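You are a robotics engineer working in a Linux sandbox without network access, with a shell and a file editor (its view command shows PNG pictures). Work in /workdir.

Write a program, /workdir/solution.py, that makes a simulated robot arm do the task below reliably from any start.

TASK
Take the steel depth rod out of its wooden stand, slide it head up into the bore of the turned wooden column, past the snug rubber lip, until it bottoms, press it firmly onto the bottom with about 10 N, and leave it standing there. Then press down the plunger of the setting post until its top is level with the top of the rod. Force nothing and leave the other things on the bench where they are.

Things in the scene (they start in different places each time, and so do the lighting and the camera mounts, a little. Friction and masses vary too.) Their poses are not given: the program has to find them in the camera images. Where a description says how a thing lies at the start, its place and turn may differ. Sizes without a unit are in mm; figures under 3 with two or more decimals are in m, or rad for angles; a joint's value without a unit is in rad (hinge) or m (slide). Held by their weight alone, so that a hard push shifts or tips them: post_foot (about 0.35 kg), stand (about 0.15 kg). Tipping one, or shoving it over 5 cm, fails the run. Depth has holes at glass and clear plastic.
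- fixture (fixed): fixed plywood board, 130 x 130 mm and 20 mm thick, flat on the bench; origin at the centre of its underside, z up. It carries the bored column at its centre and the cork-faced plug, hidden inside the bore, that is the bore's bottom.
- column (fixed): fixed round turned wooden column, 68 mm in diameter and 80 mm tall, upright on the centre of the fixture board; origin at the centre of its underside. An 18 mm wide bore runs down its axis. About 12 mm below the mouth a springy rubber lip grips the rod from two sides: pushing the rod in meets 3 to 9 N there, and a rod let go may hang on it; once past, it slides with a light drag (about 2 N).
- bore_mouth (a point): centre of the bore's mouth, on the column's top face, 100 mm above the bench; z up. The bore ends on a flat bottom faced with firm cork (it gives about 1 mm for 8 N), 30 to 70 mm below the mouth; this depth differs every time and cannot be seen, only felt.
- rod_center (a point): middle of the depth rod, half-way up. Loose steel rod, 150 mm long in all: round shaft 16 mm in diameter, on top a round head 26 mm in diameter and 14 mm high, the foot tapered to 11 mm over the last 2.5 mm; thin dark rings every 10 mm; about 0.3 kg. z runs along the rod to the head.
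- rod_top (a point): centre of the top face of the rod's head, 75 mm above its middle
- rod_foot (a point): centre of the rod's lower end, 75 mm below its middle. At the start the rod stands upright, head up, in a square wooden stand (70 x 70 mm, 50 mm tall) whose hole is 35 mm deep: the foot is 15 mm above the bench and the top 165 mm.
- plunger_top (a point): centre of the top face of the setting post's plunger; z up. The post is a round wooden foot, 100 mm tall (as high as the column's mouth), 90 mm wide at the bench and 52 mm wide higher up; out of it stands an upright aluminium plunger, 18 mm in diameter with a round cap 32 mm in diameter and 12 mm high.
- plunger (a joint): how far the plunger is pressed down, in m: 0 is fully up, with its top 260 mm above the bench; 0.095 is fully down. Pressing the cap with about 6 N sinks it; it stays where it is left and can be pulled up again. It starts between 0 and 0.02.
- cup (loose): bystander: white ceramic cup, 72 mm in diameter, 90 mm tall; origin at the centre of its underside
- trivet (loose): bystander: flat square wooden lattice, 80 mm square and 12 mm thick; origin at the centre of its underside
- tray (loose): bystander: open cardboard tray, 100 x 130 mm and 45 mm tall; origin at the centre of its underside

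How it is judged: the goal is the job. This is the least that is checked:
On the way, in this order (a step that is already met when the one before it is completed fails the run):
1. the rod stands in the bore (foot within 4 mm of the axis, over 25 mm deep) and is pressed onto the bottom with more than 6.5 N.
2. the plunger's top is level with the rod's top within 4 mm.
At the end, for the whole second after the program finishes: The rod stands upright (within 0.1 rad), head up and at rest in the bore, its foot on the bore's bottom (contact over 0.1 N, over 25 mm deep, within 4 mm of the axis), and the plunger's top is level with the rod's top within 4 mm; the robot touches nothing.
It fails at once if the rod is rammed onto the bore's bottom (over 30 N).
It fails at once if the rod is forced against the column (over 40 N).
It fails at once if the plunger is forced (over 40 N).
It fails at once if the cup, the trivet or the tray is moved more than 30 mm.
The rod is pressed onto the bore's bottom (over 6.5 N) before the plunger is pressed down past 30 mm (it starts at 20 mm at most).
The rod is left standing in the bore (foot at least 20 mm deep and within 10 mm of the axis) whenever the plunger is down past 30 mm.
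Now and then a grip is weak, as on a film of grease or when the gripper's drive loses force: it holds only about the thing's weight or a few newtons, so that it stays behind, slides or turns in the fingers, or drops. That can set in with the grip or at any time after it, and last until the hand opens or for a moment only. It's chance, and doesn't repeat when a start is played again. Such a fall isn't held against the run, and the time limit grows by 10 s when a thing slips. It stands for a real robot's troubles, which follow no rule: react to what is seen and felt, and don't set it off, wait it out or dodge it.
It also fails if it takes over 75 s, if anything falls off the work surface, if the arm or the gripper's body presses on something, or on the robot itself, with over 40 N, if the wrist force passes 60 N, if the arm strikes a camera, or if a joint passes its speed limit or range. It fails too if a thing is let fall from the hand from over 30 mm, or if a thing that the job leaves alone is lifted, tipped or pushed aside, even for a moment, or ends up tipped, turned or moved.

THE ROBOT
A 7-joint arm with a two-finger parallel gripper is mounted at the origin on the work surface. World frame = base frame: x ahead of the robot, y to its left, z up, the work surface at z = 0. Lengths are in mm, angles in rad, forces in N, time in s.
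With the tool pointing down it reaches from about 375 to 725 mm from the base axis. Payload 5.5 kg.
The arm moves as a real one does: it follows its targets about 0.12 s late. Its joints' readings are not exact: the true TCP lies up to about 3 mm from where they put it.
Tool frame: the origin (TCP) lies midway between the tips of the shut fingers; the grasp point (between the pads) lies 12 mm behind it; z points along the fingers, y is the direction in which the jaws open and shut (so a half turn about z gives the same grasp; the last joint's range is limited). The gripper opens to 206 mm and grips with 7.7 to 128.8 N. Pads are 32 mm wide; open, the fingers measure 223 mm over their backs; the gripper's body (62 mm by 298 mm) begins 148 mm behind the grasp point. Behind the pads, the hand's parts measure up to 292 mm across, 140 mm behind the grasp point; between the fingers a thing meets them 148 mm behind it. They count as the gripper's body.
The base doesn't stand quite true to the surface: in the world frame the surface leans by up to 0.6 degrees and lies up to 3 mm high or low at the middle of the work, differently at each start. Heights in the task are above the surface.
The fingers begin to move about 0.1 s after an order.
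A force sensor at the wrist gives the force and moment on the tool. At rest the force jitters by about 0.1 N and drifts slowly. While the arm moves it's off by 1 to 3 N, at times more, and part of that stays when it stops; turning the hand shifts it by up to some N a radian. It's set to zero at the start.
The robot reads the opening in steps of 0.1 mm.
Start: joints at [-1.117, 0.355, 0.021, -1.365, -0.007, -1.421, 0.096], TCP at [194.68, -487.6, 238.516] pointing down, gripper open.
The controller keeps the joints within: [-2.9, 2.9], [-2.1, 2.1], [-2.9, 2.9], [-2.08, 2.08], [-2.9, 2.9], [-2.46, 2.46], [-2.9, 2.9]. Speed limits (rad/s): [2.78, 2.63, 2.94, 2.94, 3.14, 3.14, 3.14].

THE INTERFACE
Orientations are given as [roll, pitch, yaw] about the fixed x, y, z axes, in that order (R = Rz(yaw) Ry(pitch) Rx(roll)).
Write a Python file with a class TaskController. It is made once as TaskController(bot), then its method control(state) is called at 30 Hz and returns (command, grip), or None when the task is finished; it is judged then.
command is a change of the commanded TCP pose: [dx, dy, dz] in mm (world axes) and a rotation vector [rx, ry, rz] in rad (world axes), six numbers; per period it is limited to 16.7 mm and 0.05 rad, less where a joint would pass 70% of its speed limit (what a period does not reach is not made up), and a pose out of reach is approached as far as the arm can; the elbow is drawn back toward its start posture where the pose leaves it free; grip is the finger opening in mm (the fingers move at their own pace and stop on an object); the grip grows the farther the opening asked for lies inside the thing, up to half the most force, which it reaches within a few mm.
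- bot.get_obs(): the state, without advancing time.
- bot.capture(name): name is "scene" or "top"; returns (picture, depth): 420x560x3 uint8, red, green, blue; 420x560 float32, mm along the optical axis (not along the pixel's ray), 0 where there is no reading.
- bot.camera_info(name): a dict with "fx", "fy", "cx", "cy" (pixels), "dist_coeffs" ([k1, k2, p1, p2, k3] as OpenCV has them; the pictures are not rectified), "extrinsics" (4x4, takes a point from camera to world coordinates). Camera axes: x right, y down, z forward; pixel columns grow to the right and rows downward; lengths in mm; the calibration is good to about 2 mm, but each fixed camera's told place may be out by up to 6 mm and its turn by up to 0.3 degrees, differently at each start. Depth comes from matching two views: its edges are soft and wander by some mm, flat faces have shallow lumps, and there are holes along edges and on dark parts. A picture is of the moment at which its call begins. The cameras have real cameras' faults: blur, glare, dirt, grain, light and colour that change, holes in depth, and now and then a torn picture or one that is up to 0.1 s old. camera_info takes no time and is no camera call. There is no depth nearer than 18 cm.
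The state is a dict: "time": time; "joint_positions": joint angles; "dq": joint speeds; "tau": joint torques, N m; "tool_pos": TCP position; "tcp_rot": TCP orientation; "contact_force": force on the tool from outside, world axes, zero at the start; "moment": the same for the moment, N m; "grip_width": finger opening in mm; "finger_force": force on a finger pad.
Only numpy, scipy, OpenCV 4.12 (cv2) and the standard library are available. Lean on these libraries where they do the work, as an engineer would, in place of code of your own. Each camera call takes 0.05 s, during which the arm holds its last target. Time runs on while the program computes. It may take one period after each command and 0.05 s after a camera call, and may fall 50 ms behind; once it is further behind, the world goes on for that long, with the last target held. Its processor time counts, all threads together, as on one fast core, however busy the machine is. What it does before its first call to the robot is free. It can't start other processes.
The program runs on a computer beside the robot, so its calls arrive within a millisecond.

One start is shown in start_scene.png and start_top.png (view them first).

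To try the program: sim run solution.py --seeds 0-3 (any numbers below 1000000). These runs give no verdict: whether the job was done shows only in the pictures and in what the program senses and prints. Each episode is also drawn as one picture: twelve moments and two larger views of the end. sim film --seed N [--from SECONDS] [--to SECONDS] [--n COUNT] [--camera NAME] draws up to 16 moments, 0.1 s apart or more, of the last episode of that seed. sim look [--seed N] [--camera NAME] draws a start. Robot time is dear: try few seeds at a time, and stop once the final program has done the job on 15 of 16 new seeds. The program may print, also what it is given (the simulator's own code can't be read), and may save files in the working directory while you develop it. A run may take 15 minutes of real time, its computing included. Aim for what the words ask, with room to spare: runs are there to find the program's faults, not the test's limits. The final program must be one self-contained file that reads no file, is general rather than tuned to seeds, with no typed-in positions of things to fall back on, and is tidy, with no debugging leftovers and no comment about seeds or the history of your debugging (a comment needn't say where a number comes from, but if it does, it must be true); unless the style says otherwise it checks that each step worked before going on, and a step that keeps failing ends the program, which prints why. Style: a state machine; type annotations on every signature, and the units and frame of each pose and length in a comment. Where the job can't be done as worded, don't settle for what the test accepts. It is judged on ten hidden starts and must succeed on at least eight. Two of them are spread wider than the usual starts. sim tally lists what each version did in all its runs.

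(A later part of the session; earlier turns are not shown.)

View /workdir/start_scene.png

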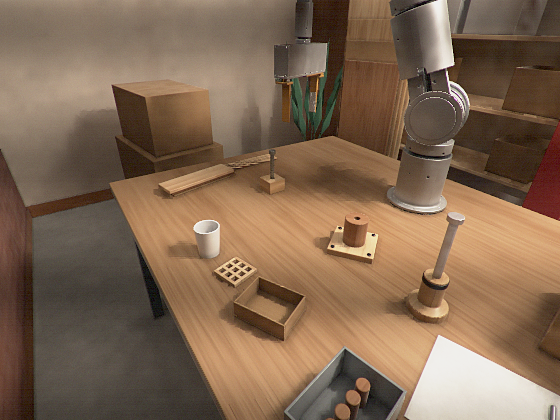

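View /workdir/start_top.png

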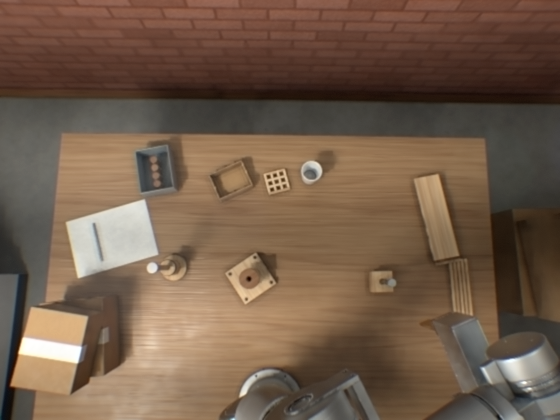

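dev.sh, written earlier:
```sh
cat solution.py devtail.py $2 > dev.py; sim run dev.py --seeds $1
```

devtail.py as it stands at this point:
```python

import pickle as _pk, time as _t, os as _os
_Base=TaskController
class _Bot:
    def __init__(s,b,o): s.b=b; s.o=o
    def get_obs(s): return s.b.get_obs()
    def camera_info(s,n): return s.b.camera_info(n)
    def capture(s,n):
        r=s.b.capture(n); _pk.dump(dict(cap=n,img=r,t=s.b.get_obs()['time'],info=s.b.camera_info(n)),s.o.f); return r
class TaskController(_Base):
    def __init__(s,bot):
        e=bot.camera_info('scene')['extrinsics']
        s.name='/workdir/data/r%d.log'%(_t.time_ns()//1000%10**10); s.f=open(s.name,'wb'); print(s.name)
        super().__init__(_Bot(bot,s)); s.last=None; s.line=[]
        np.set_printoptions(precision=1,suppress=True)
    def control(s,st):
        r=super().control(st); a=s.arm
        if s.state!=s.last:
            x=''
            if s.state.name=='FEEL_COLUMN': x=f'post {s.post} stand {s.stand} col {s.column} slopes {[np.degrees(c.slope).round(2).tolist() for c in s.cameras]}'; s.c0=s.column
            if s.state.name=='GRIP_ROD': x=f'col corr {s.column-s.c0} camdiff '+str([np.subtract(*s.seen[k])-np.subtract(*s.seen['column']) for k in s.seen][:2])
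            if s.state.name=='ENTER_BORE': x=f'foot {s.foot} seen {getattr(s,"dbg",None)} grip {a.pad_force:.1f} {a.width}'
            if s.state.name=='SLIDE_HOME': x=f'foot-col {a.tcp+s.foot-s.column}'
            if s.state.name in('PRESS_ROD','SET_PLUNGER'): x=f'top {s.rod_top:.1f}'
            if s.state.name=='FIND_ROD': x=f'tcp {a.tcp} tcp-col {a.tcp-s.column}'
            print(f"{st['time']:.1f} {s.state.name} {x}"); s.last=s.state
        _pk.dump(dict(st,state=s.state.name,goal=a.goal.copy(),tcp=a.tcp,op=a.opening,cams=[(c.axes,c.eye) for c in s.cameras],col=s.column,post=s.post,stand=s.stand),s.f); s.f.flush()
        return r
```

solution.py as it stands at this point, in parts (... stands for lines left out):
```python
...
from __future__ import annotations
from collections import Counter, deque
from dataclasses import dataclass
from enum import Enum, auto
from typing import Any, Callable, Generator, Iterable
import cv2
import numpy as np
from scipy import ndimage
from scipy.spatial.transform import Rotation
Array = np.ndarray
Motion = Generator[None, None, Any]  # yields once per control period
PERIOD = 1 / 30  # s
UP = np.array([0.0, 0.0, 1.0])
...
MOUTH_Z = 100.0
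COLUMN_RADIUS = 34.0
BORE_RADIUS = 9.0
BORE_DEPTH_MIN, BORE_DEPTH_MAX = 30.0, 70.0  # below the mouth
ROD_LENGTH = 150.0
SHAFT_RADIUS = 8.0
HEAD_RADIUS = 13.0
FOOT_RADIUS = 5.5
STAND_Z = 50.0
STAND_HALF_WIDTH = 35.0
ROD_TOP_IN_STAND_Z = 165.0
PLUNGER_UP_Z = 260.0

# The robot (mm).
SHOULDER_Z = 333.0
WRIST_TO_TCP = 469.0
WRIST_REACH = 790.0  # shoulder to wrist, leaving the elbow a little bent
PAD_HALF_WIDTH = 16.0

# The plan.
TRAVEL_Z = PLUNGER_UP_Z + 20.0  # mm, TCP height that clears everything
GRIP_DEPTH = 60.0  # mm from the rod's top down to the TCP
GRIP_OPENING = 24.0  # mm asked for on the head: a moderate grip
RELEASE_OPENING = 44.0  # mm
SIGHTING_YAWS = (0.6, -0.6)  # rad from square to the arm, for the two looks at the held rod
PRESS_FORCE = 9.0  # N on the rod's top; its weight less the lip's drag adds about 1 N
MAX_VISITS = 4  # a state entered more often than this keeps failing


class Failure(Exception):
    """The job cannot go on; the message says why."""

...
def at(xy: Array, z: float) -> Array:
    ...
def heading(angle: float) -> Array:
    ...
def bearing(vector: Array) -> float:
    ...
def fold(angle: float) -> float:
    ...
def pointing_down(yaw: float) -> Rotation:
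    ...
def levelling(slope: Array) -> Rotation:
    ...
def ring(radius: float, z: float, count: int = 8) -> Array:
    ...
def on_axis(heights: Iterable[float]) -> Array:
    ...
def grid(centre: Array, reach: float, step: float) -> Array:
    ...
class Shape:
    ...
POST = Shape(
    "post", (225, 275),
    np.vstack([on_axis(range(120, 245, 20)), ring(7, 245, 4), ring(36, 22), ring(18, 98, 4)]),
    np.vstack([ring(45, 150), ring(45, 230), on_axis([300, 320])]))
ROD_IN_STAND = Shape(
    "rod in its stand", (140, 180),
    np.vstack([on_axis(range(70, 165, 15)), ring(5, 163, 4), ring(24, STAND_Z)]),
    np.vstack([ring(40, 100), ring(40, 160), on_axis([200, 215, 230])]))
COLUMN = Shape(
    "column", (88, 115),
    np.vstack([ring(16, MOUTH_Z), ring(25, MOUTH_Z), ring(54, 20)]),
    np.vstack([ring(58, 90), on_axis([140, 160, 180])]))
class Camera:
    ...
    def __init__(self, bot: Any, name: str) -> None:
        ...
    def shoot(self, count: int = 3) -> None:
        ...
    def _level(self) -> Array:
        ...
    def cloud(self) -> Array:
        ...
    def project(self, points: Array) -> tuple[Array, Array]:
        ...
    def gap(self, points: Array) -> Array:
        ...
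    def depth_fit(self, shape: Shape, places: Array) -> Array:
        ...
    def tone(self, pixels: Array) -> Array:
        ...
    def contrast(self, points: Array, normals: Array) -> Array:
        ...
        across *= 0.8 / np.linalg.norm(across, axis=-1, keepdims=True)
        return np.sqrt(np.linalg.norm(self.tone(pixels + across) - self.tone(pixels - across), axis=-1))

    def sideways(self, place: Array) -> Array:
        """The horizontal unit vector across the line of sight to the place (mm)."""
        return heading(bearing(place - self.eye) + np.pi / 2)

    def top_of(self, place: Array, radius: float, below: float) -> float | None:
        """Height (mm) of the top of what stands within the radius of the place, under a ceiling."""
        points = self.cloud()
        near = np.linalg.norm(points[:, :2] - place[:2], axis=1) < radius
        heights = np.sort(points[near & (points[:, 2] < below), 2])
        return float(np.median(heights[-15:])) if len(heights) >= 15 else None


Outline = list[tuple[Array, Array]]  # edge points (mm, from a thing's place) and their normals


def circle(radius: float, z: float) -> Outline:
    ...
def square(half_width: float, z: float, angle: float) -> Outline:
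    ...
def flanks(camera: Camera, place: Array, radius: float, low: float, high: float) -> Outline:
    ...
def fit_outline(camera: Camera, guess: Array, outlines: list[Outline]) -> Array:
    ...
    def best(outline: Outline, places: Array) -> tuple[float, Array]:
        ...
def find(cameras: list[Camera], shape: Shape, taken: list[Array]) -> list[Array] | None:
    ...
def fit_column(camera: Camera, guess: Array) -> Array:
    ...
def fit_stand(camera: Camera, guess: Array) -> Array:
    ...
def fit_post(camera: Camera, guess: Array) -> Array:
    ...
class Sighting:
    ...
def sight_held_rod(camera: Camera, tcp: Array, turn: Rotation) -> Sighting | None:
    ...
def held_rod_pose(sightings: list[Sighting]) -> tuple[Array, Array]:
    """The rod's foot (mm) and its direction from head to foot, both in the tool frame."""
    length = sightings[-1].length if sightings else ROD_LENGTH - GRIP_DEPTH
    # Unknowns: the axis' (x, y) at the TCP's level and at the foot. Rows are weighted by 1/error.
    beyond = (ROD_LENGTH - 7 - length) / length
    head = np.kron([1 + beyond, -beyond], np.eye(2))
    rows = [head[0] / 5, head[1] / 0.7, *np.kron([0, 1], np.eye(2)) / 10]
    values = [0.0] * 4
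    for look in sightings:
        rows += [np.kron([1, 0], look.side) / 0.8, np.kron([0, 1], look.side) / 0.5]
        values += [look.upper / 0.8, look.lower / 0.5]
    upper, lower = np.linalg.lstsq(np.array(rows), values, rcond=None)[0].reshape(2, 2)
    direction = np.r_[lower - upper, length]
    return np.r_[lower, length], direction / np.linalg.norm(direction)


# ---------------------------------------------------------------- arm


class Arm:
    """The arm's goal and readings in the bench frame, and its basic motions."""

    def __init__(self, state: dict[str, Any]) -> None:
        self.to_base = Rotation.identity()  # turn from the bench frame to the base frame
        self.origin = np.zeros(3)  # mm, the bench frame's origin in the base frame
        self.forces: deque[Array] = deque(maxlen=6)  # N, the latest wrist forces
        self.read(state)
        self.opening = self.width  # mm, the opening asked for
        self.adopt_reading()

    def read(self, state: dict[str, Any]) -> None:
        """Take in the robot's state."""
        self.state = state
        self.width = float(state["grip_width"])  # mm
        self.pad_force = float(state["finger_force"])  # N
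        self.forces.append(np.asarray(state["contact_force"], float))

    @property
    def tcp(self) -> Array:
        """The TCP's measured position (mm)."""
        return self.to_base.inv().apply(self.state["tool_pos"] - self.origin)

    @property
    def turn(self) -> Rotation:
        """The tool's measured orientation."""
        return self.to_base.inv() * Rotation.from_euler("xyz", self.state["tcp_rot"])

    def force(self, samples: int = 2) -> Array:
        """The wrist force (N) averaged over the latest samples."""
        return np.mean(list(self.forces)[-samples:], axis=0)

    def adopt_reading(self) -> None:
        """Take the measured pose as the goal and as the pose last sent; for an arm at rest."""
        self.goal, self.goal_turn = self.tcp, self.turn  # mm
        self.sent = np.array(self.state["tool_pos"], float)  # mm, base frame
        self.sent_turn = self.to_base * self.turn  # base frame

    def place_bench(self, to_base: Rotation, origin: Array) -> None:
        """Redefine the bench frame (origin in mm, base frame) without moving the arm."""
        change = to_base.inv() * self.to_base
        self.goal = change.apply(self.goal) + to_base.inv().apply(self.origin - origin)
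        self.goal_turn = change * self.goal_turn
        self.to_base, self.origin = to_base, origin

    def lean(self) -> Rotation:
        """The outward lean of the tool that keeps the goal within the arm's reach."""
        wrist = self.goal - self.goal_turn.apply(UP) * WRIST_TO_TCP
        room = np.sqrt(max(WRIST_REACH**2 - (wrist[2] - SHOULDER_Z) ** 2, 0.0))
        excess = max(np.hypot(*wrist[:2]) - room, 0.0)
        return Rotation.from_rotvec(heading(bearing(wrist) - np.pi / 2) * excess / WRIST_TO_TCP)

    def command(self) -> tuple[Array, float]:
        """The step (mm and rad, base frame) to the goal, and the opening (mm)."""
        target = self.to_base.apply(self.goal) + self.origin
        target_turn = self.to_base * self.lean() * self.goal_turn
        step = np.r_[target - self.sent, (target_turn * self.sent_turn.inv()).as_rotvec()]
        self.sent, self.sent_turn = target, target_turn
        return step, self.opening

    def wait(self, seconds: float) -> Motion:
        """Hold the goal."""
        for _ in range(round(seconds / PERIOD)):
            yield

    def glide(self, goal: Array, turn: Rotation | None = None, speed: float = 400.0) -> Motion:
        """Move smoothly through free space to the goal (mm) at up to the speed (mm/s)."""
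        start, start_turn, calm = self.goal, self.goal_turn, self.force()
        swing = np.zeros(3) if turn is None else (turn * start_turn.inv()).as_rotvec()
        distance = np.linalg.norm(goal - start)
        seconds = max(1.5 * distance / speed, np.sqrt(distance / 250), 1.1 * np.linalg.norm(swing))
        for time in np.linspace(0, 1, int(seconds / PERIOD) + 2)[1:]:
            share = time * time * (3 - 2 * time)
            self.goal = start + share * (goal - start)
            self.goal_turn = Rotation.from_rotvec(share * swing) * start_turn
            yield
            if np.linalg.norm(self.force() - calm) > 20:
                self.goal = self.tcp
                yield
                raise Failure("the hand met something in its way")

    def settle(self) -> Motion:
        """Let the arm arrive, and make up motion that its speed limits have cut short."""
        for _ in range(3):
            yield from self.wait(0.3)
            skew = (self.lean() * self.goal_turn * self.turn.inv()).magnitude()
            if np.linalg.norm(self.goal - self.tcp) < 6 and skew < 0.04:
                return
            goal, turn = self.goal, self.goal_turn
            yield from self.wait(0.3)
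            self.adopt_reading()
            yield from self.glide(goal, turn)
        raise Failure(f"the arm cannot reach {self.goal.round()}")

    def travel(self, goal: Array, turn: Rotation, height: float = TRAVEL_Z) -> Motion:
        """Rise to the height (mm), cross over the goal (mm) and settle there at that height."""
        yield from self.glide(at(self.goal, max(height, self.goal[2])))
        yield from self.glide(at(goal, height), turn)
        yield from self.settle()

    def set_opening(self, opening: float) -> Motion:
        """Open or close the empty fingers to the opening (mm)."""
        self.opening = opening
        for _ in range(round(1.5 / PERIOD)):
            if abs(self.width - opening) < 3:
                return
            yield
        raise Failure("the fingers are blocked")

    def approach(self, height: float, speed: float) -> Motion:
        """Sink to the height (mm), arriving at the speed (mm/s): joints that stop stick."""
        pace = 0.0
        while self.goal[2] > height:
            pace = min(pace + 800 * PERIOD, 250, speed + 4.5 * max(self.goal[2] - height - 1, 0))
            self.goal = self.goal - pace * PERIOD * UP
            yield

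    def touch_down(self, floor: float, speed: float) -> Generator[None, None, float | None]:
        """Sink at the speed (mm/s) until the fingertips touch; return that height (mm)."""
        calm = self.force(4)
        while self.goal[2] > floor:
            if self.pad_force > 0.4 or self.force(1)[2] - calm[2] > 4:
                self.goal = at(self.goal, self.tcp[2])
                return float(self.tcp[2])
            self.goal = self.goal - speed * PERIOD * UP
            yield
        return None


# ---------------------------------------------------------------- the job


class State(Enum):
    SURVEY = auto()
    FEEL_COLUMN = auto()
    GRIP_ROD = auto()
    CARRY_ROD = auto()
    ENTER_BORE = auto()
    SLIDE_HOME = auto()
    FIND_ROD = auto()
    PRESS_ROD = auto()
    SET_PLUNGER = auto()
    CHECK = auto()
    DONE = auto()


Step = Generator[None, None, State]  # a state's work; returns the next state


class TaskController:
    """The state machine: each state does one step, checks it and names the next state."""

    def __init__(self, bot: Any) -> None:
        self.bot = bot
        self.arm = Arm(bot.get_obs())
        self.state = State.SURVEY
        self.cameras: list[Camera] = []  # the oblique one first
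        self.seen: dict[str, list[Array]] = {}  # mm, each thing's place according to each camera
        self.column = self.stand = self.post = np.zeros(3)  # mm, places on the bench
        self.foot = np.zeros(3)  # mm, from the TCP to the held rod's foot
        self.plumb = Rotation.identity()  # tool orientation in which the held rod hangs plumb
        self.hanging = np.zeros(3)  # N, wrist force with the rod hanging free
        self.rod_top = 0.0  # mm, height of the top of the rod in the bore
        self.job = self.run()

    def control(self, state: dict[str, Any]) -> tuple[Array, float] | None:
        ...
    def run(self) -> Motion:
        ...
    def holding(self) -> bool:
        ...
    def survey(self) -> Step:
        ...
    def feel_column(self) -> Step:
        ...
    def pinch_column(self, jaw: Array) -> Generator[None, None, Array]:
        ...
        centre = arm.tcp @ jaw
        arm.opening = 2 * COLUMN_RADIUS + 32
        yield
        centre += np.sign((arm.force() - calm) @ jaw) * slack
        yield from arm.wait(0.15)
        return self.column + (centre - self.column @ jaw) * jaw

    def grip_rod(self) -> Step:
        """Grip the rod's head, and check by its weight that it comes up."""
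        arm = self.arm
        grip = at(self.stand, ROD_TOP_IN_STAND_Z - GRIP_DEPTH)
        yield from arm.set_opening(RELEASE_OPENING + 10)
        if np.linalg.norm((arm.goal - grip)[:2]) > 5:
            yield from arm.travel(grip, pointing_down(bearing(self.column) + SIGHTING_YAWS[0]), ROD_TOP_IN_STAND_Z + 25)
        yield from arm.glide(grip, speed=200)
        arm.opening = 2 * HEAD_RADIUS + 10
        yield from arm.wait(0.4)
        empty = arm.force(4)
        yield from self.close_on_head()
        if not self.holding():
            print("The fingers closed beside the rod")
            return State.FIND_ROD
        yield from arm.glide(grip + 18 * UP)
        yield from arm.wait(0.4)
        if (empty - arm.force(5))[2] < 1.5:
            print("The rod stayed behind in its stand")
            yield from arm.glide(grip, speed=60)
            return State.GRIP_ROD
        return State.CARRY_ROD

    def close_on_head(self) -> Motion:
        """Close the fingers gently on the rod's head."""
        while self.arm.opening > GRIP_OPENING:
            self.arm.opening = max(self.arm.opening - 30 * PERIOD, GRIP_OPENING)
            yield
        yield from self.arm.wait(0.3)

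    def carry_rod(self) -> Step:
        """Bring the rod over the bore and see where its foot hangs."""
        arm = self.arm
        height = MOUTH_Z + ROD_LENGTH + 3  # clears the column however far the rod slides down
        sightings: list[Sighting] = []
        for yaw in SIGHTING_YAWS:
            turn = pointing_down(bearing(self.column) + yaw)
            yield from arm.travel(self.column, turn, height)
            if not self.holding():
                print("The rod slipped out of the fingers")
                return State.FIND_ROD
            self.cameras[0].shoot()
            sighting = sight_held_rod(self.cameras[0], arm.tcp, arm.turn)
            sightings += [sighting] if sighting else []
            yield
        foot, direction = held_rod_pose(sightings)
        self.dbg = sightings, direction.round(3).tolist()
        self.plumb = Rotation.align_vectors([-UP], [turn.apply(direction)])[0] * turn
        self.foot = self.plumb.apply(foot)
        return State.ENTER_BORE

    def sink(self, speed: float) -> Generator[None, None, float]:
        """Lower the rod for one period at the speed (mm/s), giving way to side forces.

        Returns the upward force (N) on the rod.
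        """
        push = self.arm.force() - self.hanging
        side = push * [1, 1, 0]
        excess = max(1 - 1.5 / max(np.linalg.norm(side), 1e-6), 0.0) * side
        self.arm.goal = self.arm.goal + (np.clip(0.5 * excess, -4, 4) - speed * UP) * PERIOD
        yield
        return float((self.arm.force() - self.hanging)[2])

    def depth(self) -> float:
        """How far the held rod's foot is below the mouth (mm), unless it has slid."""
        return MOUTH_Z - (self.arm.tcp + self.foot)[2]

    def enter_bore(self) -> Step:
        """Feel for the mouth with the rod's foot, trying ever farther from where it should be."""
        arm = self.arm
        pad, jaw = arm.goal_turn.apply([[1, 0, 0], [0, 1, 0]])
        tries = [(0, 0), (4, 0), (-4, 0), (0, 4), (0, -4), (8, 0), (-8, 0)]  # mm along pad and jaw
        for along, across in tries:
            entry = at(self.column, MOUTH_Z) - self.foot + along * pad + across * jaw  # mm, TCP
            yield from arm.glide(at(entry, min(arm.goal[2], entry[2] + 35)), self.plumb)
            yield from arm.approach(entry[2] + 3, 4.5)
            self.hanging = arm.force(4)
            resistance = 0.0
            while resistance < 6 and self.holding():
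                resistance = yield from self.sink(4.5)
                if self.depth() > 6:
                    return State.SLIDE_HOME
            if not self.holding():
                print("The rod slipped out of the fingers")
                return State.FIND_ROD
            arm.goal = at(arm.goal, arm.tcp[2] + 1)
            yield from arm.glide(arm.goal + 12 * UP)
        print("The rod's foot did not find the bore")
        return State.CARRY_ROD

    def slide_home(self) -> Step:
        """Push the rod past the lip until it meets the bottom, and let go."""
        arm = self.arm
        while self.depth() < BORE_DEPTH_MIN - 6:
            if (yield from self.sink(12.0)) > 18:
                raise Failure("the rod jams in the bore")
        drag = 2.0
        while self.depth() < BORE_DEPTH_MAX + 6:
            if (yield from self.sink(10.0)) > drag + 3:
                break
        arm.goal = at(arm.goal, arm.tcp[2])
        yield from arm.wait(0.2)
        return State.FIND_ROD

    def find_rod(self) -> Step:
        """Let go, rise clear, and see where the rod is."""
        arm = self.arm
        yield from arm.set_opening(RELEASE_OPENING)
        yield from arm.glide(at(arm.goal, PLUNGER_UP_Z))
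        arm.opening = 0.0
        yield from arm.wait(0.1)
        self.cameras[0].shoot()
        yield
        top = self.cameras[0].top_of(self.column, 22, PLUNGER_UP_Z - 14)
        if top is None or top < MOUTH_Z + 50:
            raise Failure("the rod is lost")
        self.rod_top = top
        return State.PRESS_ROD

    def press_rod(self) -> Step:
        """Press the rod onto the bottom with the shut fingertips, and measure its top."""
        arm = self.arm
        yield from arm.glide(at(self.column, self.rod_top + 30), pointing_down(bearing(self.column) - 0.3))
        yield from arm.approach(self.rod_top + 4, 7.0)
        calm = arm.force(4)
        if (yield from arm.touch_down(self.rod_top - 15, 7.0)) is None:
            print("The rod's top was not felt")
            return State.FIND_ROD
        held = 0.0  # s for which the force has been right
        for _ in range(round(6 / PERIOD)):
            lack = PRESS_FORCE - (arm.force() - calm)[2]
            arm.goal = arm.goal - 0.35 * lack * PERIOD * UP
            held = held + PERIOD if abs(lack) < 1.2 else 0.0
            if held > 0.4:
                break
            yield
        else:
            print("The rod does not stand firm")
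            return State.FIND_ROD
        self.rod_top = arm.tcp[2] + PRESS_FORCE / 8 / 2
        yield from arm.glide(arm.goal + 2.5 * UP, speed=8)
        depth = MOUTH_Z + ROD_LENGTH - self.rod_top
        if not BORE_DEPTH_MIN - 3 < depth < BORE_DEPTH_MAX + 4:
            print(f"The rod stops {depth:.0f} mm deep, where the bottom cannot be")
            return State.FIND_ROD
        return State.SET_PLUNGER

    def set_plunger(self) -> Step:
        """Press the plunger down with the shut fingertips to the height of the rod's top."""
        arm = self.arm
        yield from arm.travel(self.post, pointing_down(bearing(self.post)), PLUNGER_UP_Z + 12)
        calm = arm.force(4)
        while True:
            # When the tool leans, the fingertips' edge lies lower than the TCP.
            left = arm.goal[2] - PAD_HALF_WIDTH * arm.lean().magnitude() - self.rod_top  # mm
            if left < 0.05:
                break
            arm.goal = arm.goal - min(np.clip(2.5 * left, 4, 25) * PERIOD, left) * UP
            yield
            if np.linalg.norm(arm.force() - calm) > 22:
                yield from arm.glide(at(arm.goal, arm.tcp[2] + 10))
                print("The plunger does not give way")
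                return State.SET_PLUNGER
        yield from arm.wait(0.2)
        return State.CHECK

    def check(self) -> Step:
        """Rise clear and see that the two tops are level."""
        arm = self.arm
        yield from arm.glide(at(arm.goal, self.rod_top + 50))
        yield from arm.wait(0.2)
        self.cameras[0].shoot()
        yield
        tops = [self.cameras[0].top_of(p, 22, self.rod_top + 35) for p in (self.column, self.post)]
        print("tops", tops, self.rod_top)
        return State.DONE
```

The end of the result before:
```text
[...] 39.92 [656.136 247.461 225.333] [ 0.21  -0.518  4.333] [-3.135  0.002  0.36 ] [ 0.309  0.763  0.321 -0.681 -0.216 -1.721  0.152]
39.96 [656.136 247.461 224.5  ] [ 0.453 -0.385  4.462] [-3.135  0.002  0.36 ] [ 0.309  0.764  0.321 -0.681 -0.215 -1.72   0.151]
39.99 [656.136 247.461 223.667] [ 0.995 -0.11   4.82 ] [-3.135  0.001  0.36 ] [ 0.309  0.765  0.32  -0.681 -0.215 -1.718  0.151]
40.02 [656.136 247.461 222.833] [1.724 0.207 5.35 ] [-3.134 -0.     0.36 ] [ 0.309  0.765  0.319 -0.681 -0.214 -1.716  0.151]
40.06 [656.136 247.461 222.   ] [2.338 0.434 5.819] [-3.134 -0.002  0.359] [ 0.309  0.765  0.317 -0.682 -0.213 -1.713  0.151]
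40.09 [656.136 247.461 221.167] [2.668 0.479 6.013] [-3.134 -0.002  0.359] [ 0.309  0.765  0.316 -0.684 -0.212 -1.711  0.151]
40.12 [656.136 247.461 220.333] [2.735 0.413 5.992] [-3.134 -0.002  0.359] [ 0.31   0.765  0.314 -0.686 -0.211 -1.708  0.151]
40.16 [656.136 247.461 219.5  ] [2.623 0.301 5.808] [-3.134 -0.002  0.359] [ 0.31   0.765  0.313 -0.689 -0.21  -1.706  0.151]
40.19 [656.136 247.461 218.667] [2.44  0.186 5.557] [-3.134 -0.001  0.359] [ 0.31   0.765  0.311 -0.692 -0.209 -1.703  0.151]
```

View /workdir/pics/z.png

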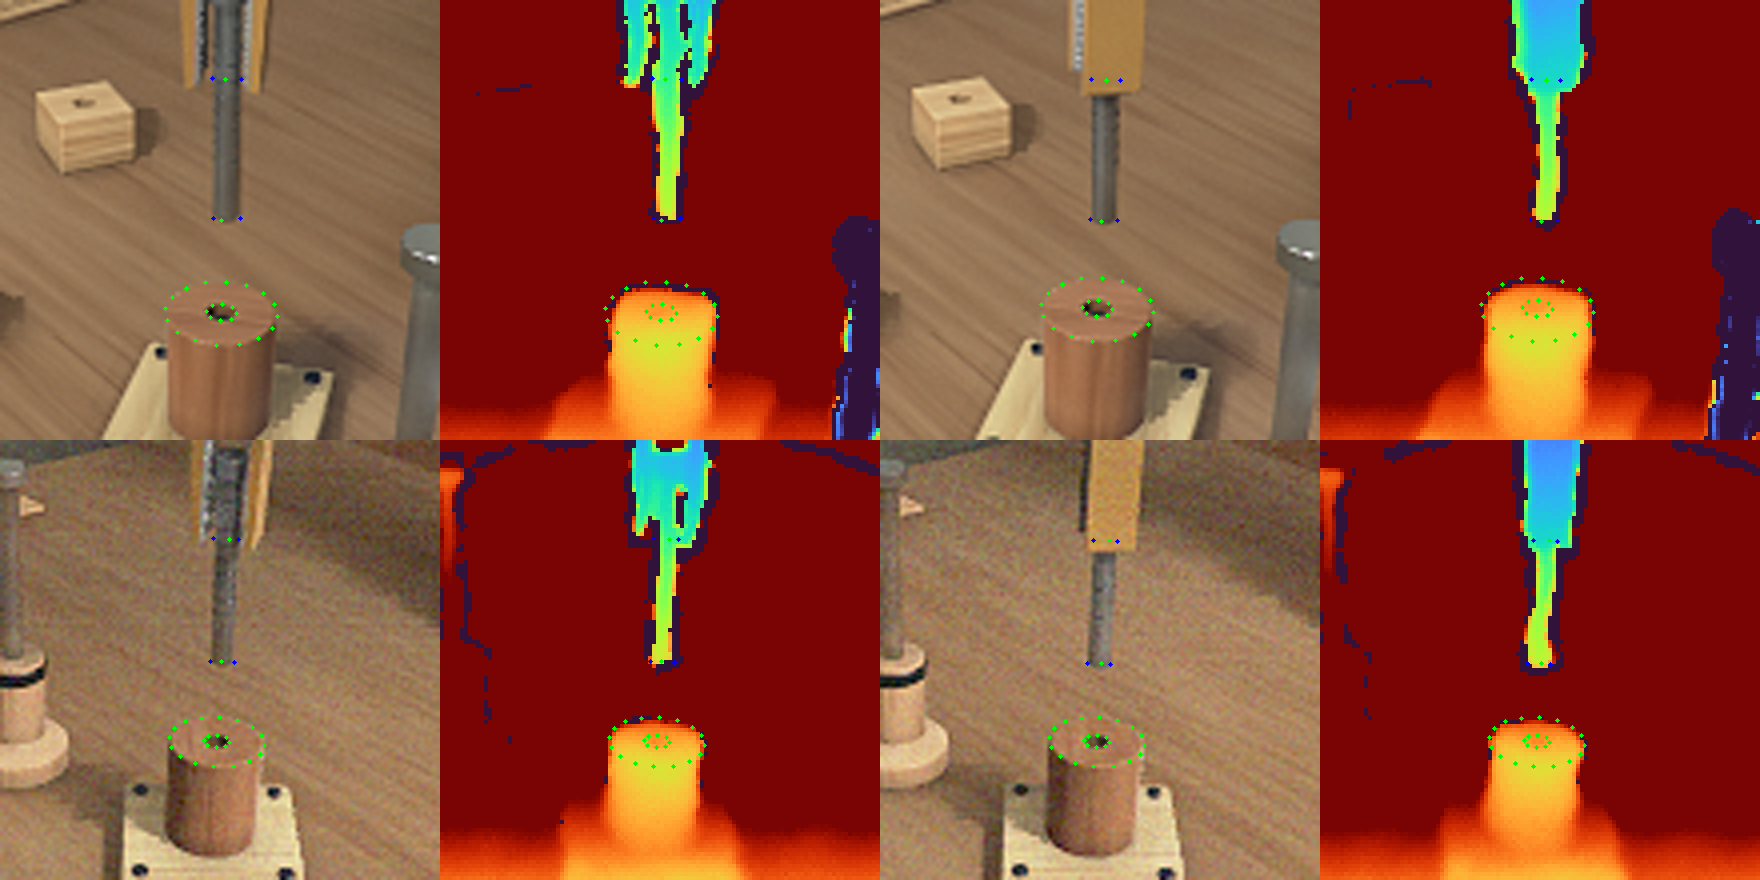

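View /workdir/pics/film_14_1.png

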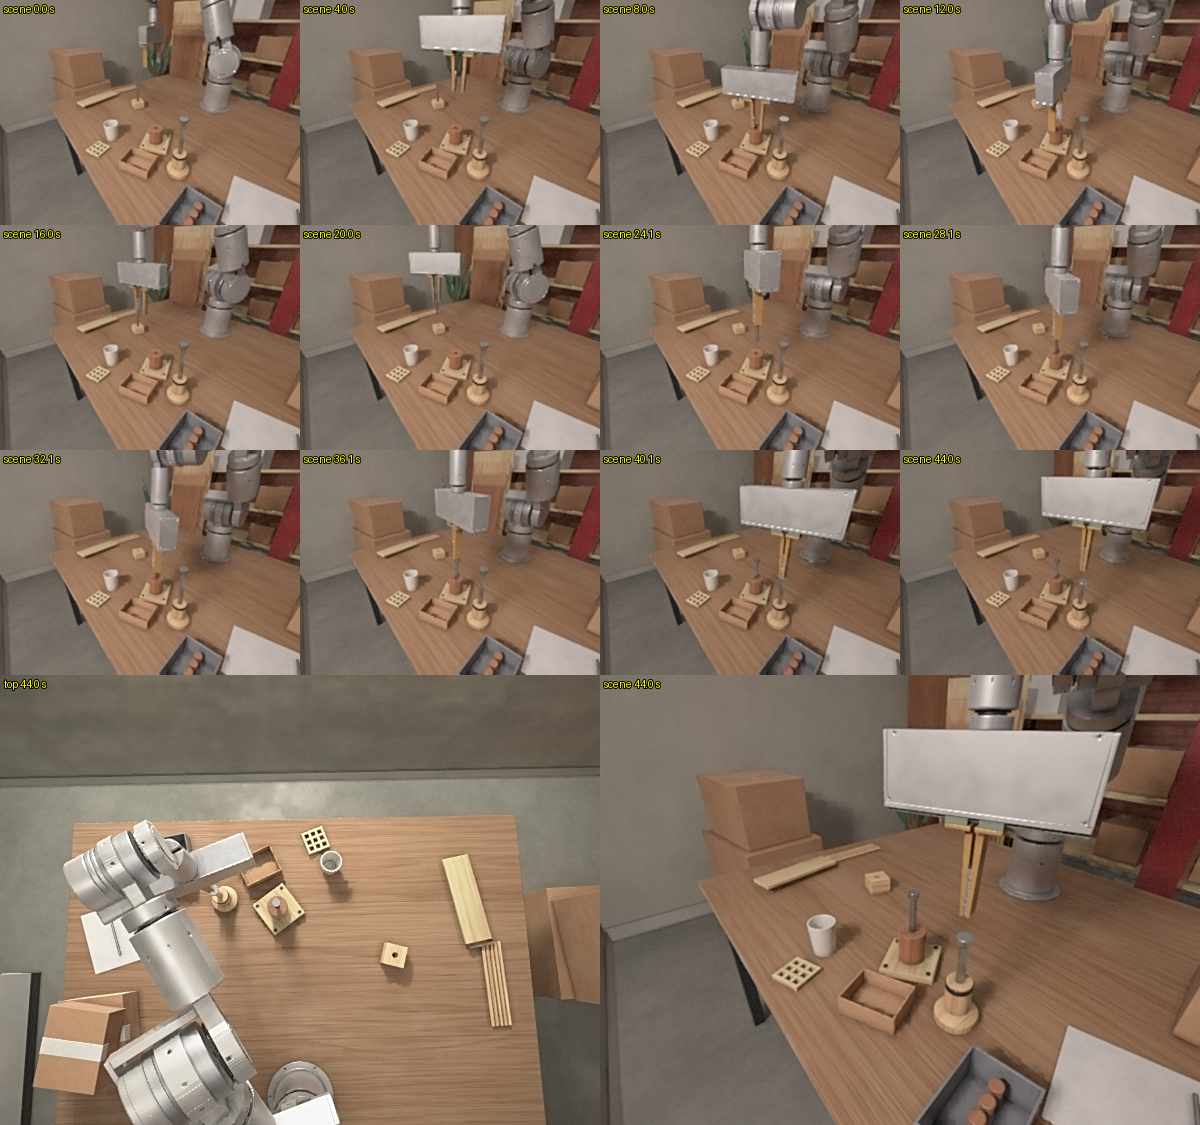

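```bash
cd /workdir; python3 - <<'E'
s=open('solution.py').read()
a=s.index("    def grip_rod(self)")
s=s[:a]+'''    def grip_rod(self) -> Step:
        """Grip the head of the rod in its stand, and try the grip by bearing down on it."""
        arm = self.arm
        grip = at(self.stand, ROD_TOP_IN_STAND_Z - GRIP_DEPTH)
        arm.opening = RELEASE_OPENING + 10
        if np.linalg.norm((arm.goal - grip)[:2]) > 5:
            yield from arm.travel(grip, self.facing_camera(), ROD_TOP_IN_STAND_Z + 25)
        yield from arm.set_opening(arm.opening)
        yield from arm.glide(grip + UP, speed=200)
        yield from arm.set_opening(2 * HEAD_RADIUS + 12)
        self.hanging = arm.force(4) - ROD_WEIGHT * UP
        yield from arm.close_to(GRIP_OPENING)
        if not self.holding():
            print("The fingers closed beside the rod")
            return State.FIND_ROD
        if (yield from self.push(4.0, ROD_WEIGHT + 7, arm.tcp[2] - 4)) is not Felt.STOP:
            print("The grip is weak; gripping again")
            return State.GRIP_ROD
        self.misses = 0
        return State.CARRY_ROD

    def facing_camera(self, swing: float = 0.0) -> Rotation:
        """Tool orientation at the column with a pad toward the oblique camera, turned by the swing (rad)."""
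        square_on = bearing(self.column)
        facing = fold(bearing(self.cameras[0].sideways(self.column)) - square_on)
        return pointing_down(square_on + facing - np.sign(facing) * swing)

    def carry_rod(self) -> Step:
        """Bring the rod over the bore and see how it hangs in the hand."""
        arm = self.arm
        height = MOUTH_Z + ROD_LENGTH + 3  # clears the column however far the rod slides down
        yield from arm.glide(at(arm.goal, height))
        sightings: list[Sighting] = []
        # The pads centre the rod between them, so one look is enough unless it has missed the bore.
        for swing in (1.3, 0.0) if self.misses else (0.0,):
            if self.holding():
                yield from arm.travel(self.column, self.facing_camera(swing), height)
            if not self.holding():
                print("The rod has slipped out of the fingers")
                return State.FIND_ROD
            before = arm.tcp
            self.cameras[0].shoot()
            arm.read(self.bot.get_obs())
            sighting = sight_held_rod(self.cameras[0], (before + arm.tcp) / 2, arm.turn)
            sightings += [sighting] if sighting else []
            yield
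        foot, direction = held_rod_pose(sightings)
        self.dbg = [(round(k.upper,1),round(k.lower,1),round(k.length,1)) for k in sightings], direction.round(3).tolist()
        self.plumb = Rotation.align_vectors([-UP], [arm.goal_turn.apply(direction)])[0] * arm.goal_turn
        self.foot = self.plumb.apply(foot)
        self.hanging = arm.force(4)
        return State.ENTER_BORE

    def push(self, speed: float, limit: float, floor: float) -> Generator[None, None, Felt]:
        """Lower the held rod at the speed (mm/s) until the TCP is at the floor (mm).

        It gives way to side forces, and ends early when the upward force passes the limit (N)
        or when a force above the rod's weight lasts without growing: then the fingers slide.
        """
        arm = self.arm
        free_at = arm.tcp[2]  # mm, where the rod last moved freely
        while arm.tcp[2] > floor:
            force = arm.force() - self.hanging
            if not self.holding():
                return Felt.EMPTY
            if force[2] < ROD_WEIGHT + 1.3:
                free_at = arm.tcp[2]
            if force[2] > limit or free_at - arm.tcp[2] > 6:
                arm.goal = at(arm.goal, arm.tcp[2])
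                return Felt.STOP if force[2] > limit else Felt.SLIDING
            side = force * [1, 1, 0]
            side *= max(1 - 1.5 / max(np.linalg.norm(side), 1e-6), 0.0)
            arm.goal = arm.goal + (np.clip(0.5 * side, -4, 4) - speed * UP) * PERIOD
            yield
        return Felt.FREE if free_at - arm.tcp[2] < 2.5 else Felt.SLIDING

    def enter_bore(self) -> Step:
        """Feel for the mouth with the rod's foot; after a miss, also round about its place."""
        arm = self.arm
        pad, jaw = self.plumb.apply([[1, 0, 0], [0, 1, 0]])
        for offset in [0 * pad] + ([4 * pad, -4 * pad, 4 * jaw, -4 * jaw] if self.misses > 1 else []):
            entry = at(self.column + offset, MOUTH_Z) - self.foot  # mm, TCP with the foot at the mouth
            yield from arm.glide(at(entry, min(arm.goal[2], entry[2] + 35)), self.plumb)
            yield from arm.approach(entry[2] + 3, 5.0)
            if abs(arm.force(4) - self.hanging)[2] < 1.5:
                self.hanging = arm.force(4)
            felt = yield from self.push(5.0, 6.5, entry[2] - 6)
            if felt is Felt.FREE:
                return State.SLIDE_HOME
            if felt is Felt.EMPTY:
                print("The rod has slipped out of the fingers")
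                return State.FIND_ROD
            yield from arm.glide(arm.goal + 12 * UP)
        print("The rod's foot missed the bore")
        self.misses += 1
        return State.CARRY_ROD

    def slide_home(self) -> Step:
        """Push the rod past the lip until it meets the bottom."""
        arm = self.arm
        entry = MOUTH_Z - self.foot[2]  # mm, the TCP's height with the foot at the mouth
        felt = yield from self.push(10.0, LIP_FORCE_MAX + 6, entry - BORE_DEPTH_MIN + 6)
        if felt is Felt.FREE:
            floor = max(entry - BORE_DEPTH_MAX - 6, MOUTH_Z + 4)
            felt = yield from self.push(10.0, LIP_FORCE_MAX, floor)
        if felt is Felt.SLIDING:
            print("The rod slides in the fingers; gripping again")
            yield from arm.set_opening(2 * HEAD_RADIUS + 8)
            yield from arm.close_to(GRIP_OPENING)
            self.foot = self.foot + 7 * UP
            return State.SLIDE_HOME
        self.rod_top = arm.tcp[2] + self.foot[2] + ROD_LENGTH if felt is Felt.STOP else 0.0
        yield from arm.wait(0.1)
        return State.FIND_ROD

    def find_rod(self) -> Step:
        """Let go, rise clear, and see where the rod is."""
        arm, camera = self.arm, self.cameras[0]
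        yield from arm.set_opening(RELEASE_OPENING)
        yield from arm.glide(at(arm.goal, PLUNGER_UP_Z + 10))
        yield from arm.wait(0.15)
        camera.shoot()
        yield
        top = camera.top_of(self.column, 40, PLUNGER_UP_Z - 5)
        if top is not None and top[2] > MOUTH_Z + 50:
            self.head = top
            self.dbg = top
            self.rod_top = max(self.rod_top, top[2])
            deep = MOUTH_Z + ROD_LENGTH - top[2] > BORE_DEPTH_MIN - 9
            return State.PRESS_ROD if deep else State.GRIP_AT_LIP
        if camera.depth_fit(ROD_IN_STAND, grid(self.stand, 6, 2)).max() > 0.55:
            return State.GRIP_ROD
        return State.PICK_UP_ROD

    def grip_at_lip(self) -> Step:
        """Grip the rod where it hangs on the lip, and bring its head over the bore."""
        arm = self.arm
        lean = (self.head - self.column) * [1, 1, 0]
        across = fold(bearing(lean) - bearing(self.column)) if np.linalg.norm(lean) > 8 else 0.0
        arm.opening = RELEASE_OPENING + 20
        yield from arm.travel(self.head, pointing_down(bearing(self.column) + across), arm.goal[2])
        yield from arm.glide(self.head - 45 * UP, speed=150)
        yield from arm.set_opening(2 * HEAD_RADIUS + 16)
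        self.hanging = arm.force(4) - ROD_WEIGHT * UP
        yield from arm.close_to(GRIP_OPENING)
        if not self.holding():
            print("The fingers closed beside the rod")
            return State.FIND_ROD
        yield from arm.glide(at(self.column, arm.goal[2] + 1), speed=40)
        self.foot = (45 - ROD_LENGTH) * UP
        return State.SLIDE_HOME

    def pick_up_rod(self) -> Step:
        yield from self.arm.travel(self.home, self.home_turn)
        for camera in self.cameras:
            camera.shoot()
        yield
        yield
        raise Failure("lying")

    def press_rod(self) -> Step:
        """Press the rod onto the bottom with the shut fingertips, and measure its top."""
        arm = self.arm
        expected, self.rod_top = self.rod_top, 0.0
        arm.opening = 0.0
        yield from arm.glide(at(self.column, expected + 30), pointing_down(arm.goal_turn.as_euler("xyz")[2]))
        yield from arm.set_opening(0.0)
        yield from arm.approach(expected + 6, 7.0)
        calm = arm.force(4) - 2 * arm.pad_force * UP
        if (yield from arm.touch_down(expected - 15, 7.0)) is None:
            print("The rod's top was not felt")
            return State.FIND_ROD
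        held = 0.0  # s for which the force has been right
        for _ in range(round(6 / PERIOD)):
            lack = PRESS_FORCE - (arm.force() - calm)[2]
            arm.goal = arm.goal - 0.35 * lack * PERIOD * UP
            held = held + PERIOD if abs(lack) < 1.2 else 0.0
            if held > 0.4:
                break
            yield
        else:
            print("The rod does not stand firm")
            return State.FIND_ROD
        top = arm.tcp[2] + CORK_RECOVERY
        yield from arm.glide(at(arm.goal, top + 2.5), speed=8)
        depth = MOUTH_Z + ROD_LENGTH - top
        if not BORE_DEPTH_MIN - 4 < depth < BORE_DEPTH_MAX + 4:
            print(f"The rod stops {depth:.0f} mm deep, where the bottom cannot be")
            return State.FIND_ROD
        self.rod_top = top
        return State.SET_PLUNGER

    def set_plunger(self) -> Step:
        """Press the plunger down with the shut fingertips to the height of the rod's top."""
        arm = self.arm
        yield from arm.travel(self.post, pointing_down(bearing(self.post)), PLUNGER_UP_Z + 12)
        calm = arm.force(4)
        while True:
            # When the tool leans, the fingertips' edge lies lower than the TCP.
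            left = arm.tcp[2] - PAD_HALF_WIDTH * arm.lean().magnitude() - self.rod_top  # mm
            if left < 0.25:
                break
            if np.linalg.norm(arm.force() - calm) > 20 or arm.goal[2] < self.rod_top - 8:
                print("The plunger does not give way")
                arm.goal = at(arm.goal, arm.tcp[2])
                return State.SET_PLUNGER
            arm.goal = arm.goal - np.clip(2 * left, 3, 25) * PERIOD * UP
            yield
        if arm.pad_force < 0.4:
            raise Failure("the plunger's cap is not under the fingertips")
        arm.goal = at(arm.goal, arm.tcp[2])
        return State.CHECK

    def check(self) -> Step:
        """Rise clear and see that the rod stands and that the plunger has stayed down."""
        arm, camera = self.arm, self.cameras[0]
        yield from arm.glide(at(arm.goal, self.rod_top + 50))
        yield from arm.wait(0.2)
        camera.shoot()
        yield
        rod, cap = (camera.top_of(place, 22, self.rod_top + 35) for place in (self.column, self.post))
        self.dbg = rod, cap
        if rod is None or cap is None or max(abs(top[2] - self.rod_top) for top in (rod, cap)) > 10:
            raise Failure("the camera does not bear out that the two tops are level")
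        print(f"Done: the bore is {MOUTH_Z + ROD_LENGTH - self.rod_top:.1f} mm deep")
        return State.DONE
'''
s=s.replace('''    def top_of(self, place: Array, radius: float, below: float) -> float | None:
        """Height (mm) of the top of what stands within the radius of the place, under a ceiling."""
        points = self.cloud()
        near = np.linalg.norm(points[:, :2] - place[:2], axis=1) < radius
        heights = np.sort(points[near & (points[:, 2] < below), 2])
        return float(np.median(heights[-15:])) if len(heights) >= 15 else None
''','''    def top_of(self, place: Array, radius: float, below: float) -> Array | None:
        """The top (mm) of what stands within the radius of the place, under a ceiling (mm)."""
        points = self.cloud()
        points = points[(np.linalg.norm((points - place)[:, :2], axis=1) < radius) & (points[:, 2] < below)]
        if len(points) < 15:
            return None
        height = np.median(np.sort(points[:, 2])[-15:])
        return at(np.median(points[points[:, 2] > height - 10], axis=0), height)
''')
s=s.replace('''        pace = 0.0
        while self.goal[2] > height:
''','''        pace, calm = 0.0, self.force(4)
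        while self.goal[2] > height:
            if (self.force(1) - calm)[2] > 7:
                self.goal = at(self.goal, self.tcp[2])
                return
''').replace('''arriving at the speed (mm/s): joints that stop stick."""''','''arriving at the speed (mm/s): joints that stop stick.

        Ends early on meeting something.
        """''')
s=s.replace('''    def approach(''','''    def close_to(self, opening: float) -> Motion:
        """Close the fingers gently on a thing, asking for the opening (mm)."""
        while self.opening > opening:
            self.opening = max(self.opening - 35 * PERIOD, opening)
            yield
        yield from self.wait(0.3)

    def approach(''')
s=s.replace("    FIND_ROD = auto()\n","    FIND_ROD = auto()\n    GRIP_AT_LIP = auto()\n    PICK_UP_ROD = auto()\n")
s=s.replace('''Step = Generator''','''class Felt(Enum):
    """How a push on the held rod ended."""

    FREE = auto()  # it went all the way
    STOP = auto()  # it met something firm
    SLIDING = auto()  # the fingers slid along it
    EMPTY = auto()  # it left the fingers


Step = Generator''')
s=s.replace("        self.job = self.run()","        self.head = np.zeros(3)  # mm, where that top was last seen\n        self.misses = 0  # of the bore, with the present grip\n        self.home, self.home_turn = self.arm.goal, self.arm.goal_turn  # mm; leaves both views clear\n        self.job = self.run()")
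s=s.replace("SIGHTING_YAWS = (0.6, -0.6)  # rad from square to the arm, for the two looks at the held rod\n","")
s=s.replace("PLUNGER_UP_Z = 260.0\n","PLUNGER_UP_Z = 260.0\nCORK_RECOVERY = 0.7  # by how much the rod comes back up after the press\nROD_WEIGHT = 2.9  # N\nLIP_FORCE_MAX = 9.0  # N\n")
s=s.replace("head[0] / 5, head[1] / 0.7","head[0] / 4, head[1] / 0.7").replace("look.side) / 0.8","look.side) / 1.5").replace("look.upper / 0.8","look.upper / 1.5")
s=s.replace("*np.kron([0, 1], np.eye(2)) / 10]","*np.kron([0, 1], np.diag([1 / 20, 1 / 3]))]")
s=s.replace("*offsets[choice], length","*offsets[choice], length")
open('solution.py','w').write(s)
d=open('devtail.py').read()
d=d.replace("""x=f'top {s.rod_top:.1f}'""","""x=f'top {s.rod_top:.1f} {s.dbg}'\n            if s.state.name=='DONE': x=f'{s.dbg}'""")
open('devtail.py','w').write(d)
E
sh dev.sh 2-5
```

```text
seed 2: ran (45.27 s, 0.52 s of it while the program computed)
  peaks (forces smoothed over 0.04 s; joint_speed as a share of its limit): {'wrist_N': 9.99, 'joint_speed': 0.46}
  printed:
    /workdir/data/r6001768819.log
    0.0 SURVEY 
    0.0 FEEL_COLUMN post [ 582.2 -157.5    0. ] stand [643.3 225.1   0. ] col [530.9  63.5   0. ] slopes [[0.24, 0.79], [0.43, 0.46]]
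    14.6 GRIP_ROD col corr [-2.6 -4.3  0. ] camdiff [array([1.5, 1.5, 0. ]), array([1.4, 1.1, 0. ])]
    19.8 CARRY_ROD 
    22.1 ENTER_BORE foot [  0.   -0.  -90.3] seen ([(np.float64(0.0), np.float64(0.5), np.float64(90.3))], [0.005, -0.0, 1.0]) grip 23.6 24.549
    25.4 SLIDE_HOME foot-col [ 0.1 -0.4 93.9]
    30.9 FIND_ROD tcp [528.9  58.7 130.3] tcp-col [  0.5  -0.5 130.3]
    32.2 PRESS_ROD top 0.0 [531.8  60.4 189.4]
    37.2 SET_PLUNGER top 190.0 [531.8  60.4 189.4]
    43.1 CHECK 
    Done: the bore is 60.0 mm deep
    44.0 DONE (array([531.6,  60.1, 189.6]), array([ 582.8, -156.8,  186.8]))
seed 3: ran (42.84 s, 0.53 s of it while the program computed)
  peaks (forces smoothed over 0.04 s; joint_speed as a share of its limit): {'wrist_N': 9.6, 'joint_speed': 0.45}
  printed:
    /workdir/data/r6001932745.log
    0.0 SURVEY 
    0.0 FEEL_COLUMN post [ 523.8 -176.3    0. ] stand [478.1 344.9   0. ] col [527.1  54.    0. ] slopes [[0.75, 0.16], [0.59, -0.04]]
    15.4 GRIP_ROD col corr [-2.5 -2.1  0. ] camdiff [array([1.7, 3. , 0. ]), array([ 0.7, -3. ,  0. ])]
    20.0 CARRY_ROD 
    22.4 ENTER_BORE foot [ -0.9   0.9 -93.4] seen ([(np.float64(-1.5), np.float64(-1.5), np.float64(93.4))], [-0.003, 0.0, 1.0]) grip 23.7 24.549
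    25.7 SLIDE_HOME foot-col [ 0.1 -0.4 93.9]
    29.4 FIND_ROD tcp [526.1  50.6 151.7] tcp-col [  1.4  -1.4 151.7]
    30.7 PRESS_ROD top 0.0 [526.1  52.9 205.3]
    35.6 SET_PLUNGER top 208.8 [526.1  52.9 205.3]
    40.7 CHECK 
    Done: the bore is 41.2 mm deep
    41.5 DONE (array([526.2,  53.3, 205. ]), array([ 523.5, -174.8,  206.1]))
seed 4: ran (41.04 s, 0.56 s of it while the program computed)
  peaks (forces smoothed over 0.04 s; joint_speed as a share of its limit): {'wrist_N': 9.82, 'joint_speed': 0.4}
  printed:
    /workdir/data/r6001998455.log
    0.0 SURVEY 
    0.0 FEEL_COLUMN post [632.8 215.1   0. ] stand [ 527.1 -277.6    0. ] col [645.6 -72.6   0. ] slopes [[-0.32, 0.05], [-0.36, -0.11]]
    13.8 GRIP_ROD col corr [ 2. -3.  0.] camdiff [array([-1.2, -1.7,  0. ]), array([ 0.6, -3.1,  0. ])]
    18.4 CARRY_ROD 
    20.7 ENTER_BORE foot [ -0.7   0.4 -89.2] seen ([(np.float64(-1.0), np.float64(-0.5), np.float64(89.2))], [0.003, 0.0, 1.0]) grip 23.6 24.549
    24.0 SLIDE_HOME foot-col [ 0.1 -0.4 93.9]
    27.2 FIND_ROD tcp [648.9 -76.7 153.3] tcp-col [  1.2  -1.1 153.3]
    28.5 PRESS_ROD top 0.0 [650.9 -70.2 209.9]
    33.9 SET_PLUNGER top 214.0 [650.9 -70.2 209.9]
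    38.9 CHECK 
    Done: the bore is 36.0 mm deep
    39.7 DONE (array([651.1, -70.5, 210.1]), array([639.5, 215. , 214. ]))
seed 5: ran (46.55 s, 0.5 s of it while the program computed)
  peaks (forces smoothed over 0.04 s; joint_speed as a share of its limit): {'wrist_N': 9.82, 'joint_speed': 0.55}
  printed:
    /workdir/data/r6001748335.log
    0.0 SURVEY 
    0.0 FEEL_COLUMN post [ 675.8 -225.     0. ] stand [516.4 328.3   0. ] col [641.3  31.4   0. ] slopes [[-0.02, 0.49], [0.0, 0.57]]
    14.8 GRIP_ROD col corr [-2.8 -3.4  0. ] camdiff [array([1.9, 6.6, 0. ]), array([-1.5, -1.7,  0. ])]
    19.1 CARRY_ROD 
    21.7 ENTER_BORE foot [ -1.3   1.  -91.7] seen ([(np.float64(-2.0), np.float64(-2.0), np.float64(91.7))], [-0.004, 0.0, 1.0]) grip 23.6 24.549
    25.0 SLIDE_HOME foot-col [ 0.1 -0.4 93.9]
    31.5 FIND_ROD tcp [640.4  26.4 122.1] tcp-col [  1.9  -1.6 122.1]
    32.8 PRESS_ROD top 0.0 [639.5  32.1 178.9]
    37.9 SET_PLUNGER top 181.1 [639.5  32.1 178.9]
    44.4 CHECK 
    Done: the bore is 68.9 mm deep
    45.2 DONE (array([639. ,  31.2, 178.4]), array([ 674. , -224.5,  177.8]))
seed 2 drawn, picture: /workdir/pics/film_18_2.png
seed 3 drawn, picture: /workdir/pics/film_18_3.png
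seed 4 drawn, picture: /workdir/pics/film_18_4.png
seed 5 drawn, picture: /workdir/pics/film_18_5.png
4 run
```

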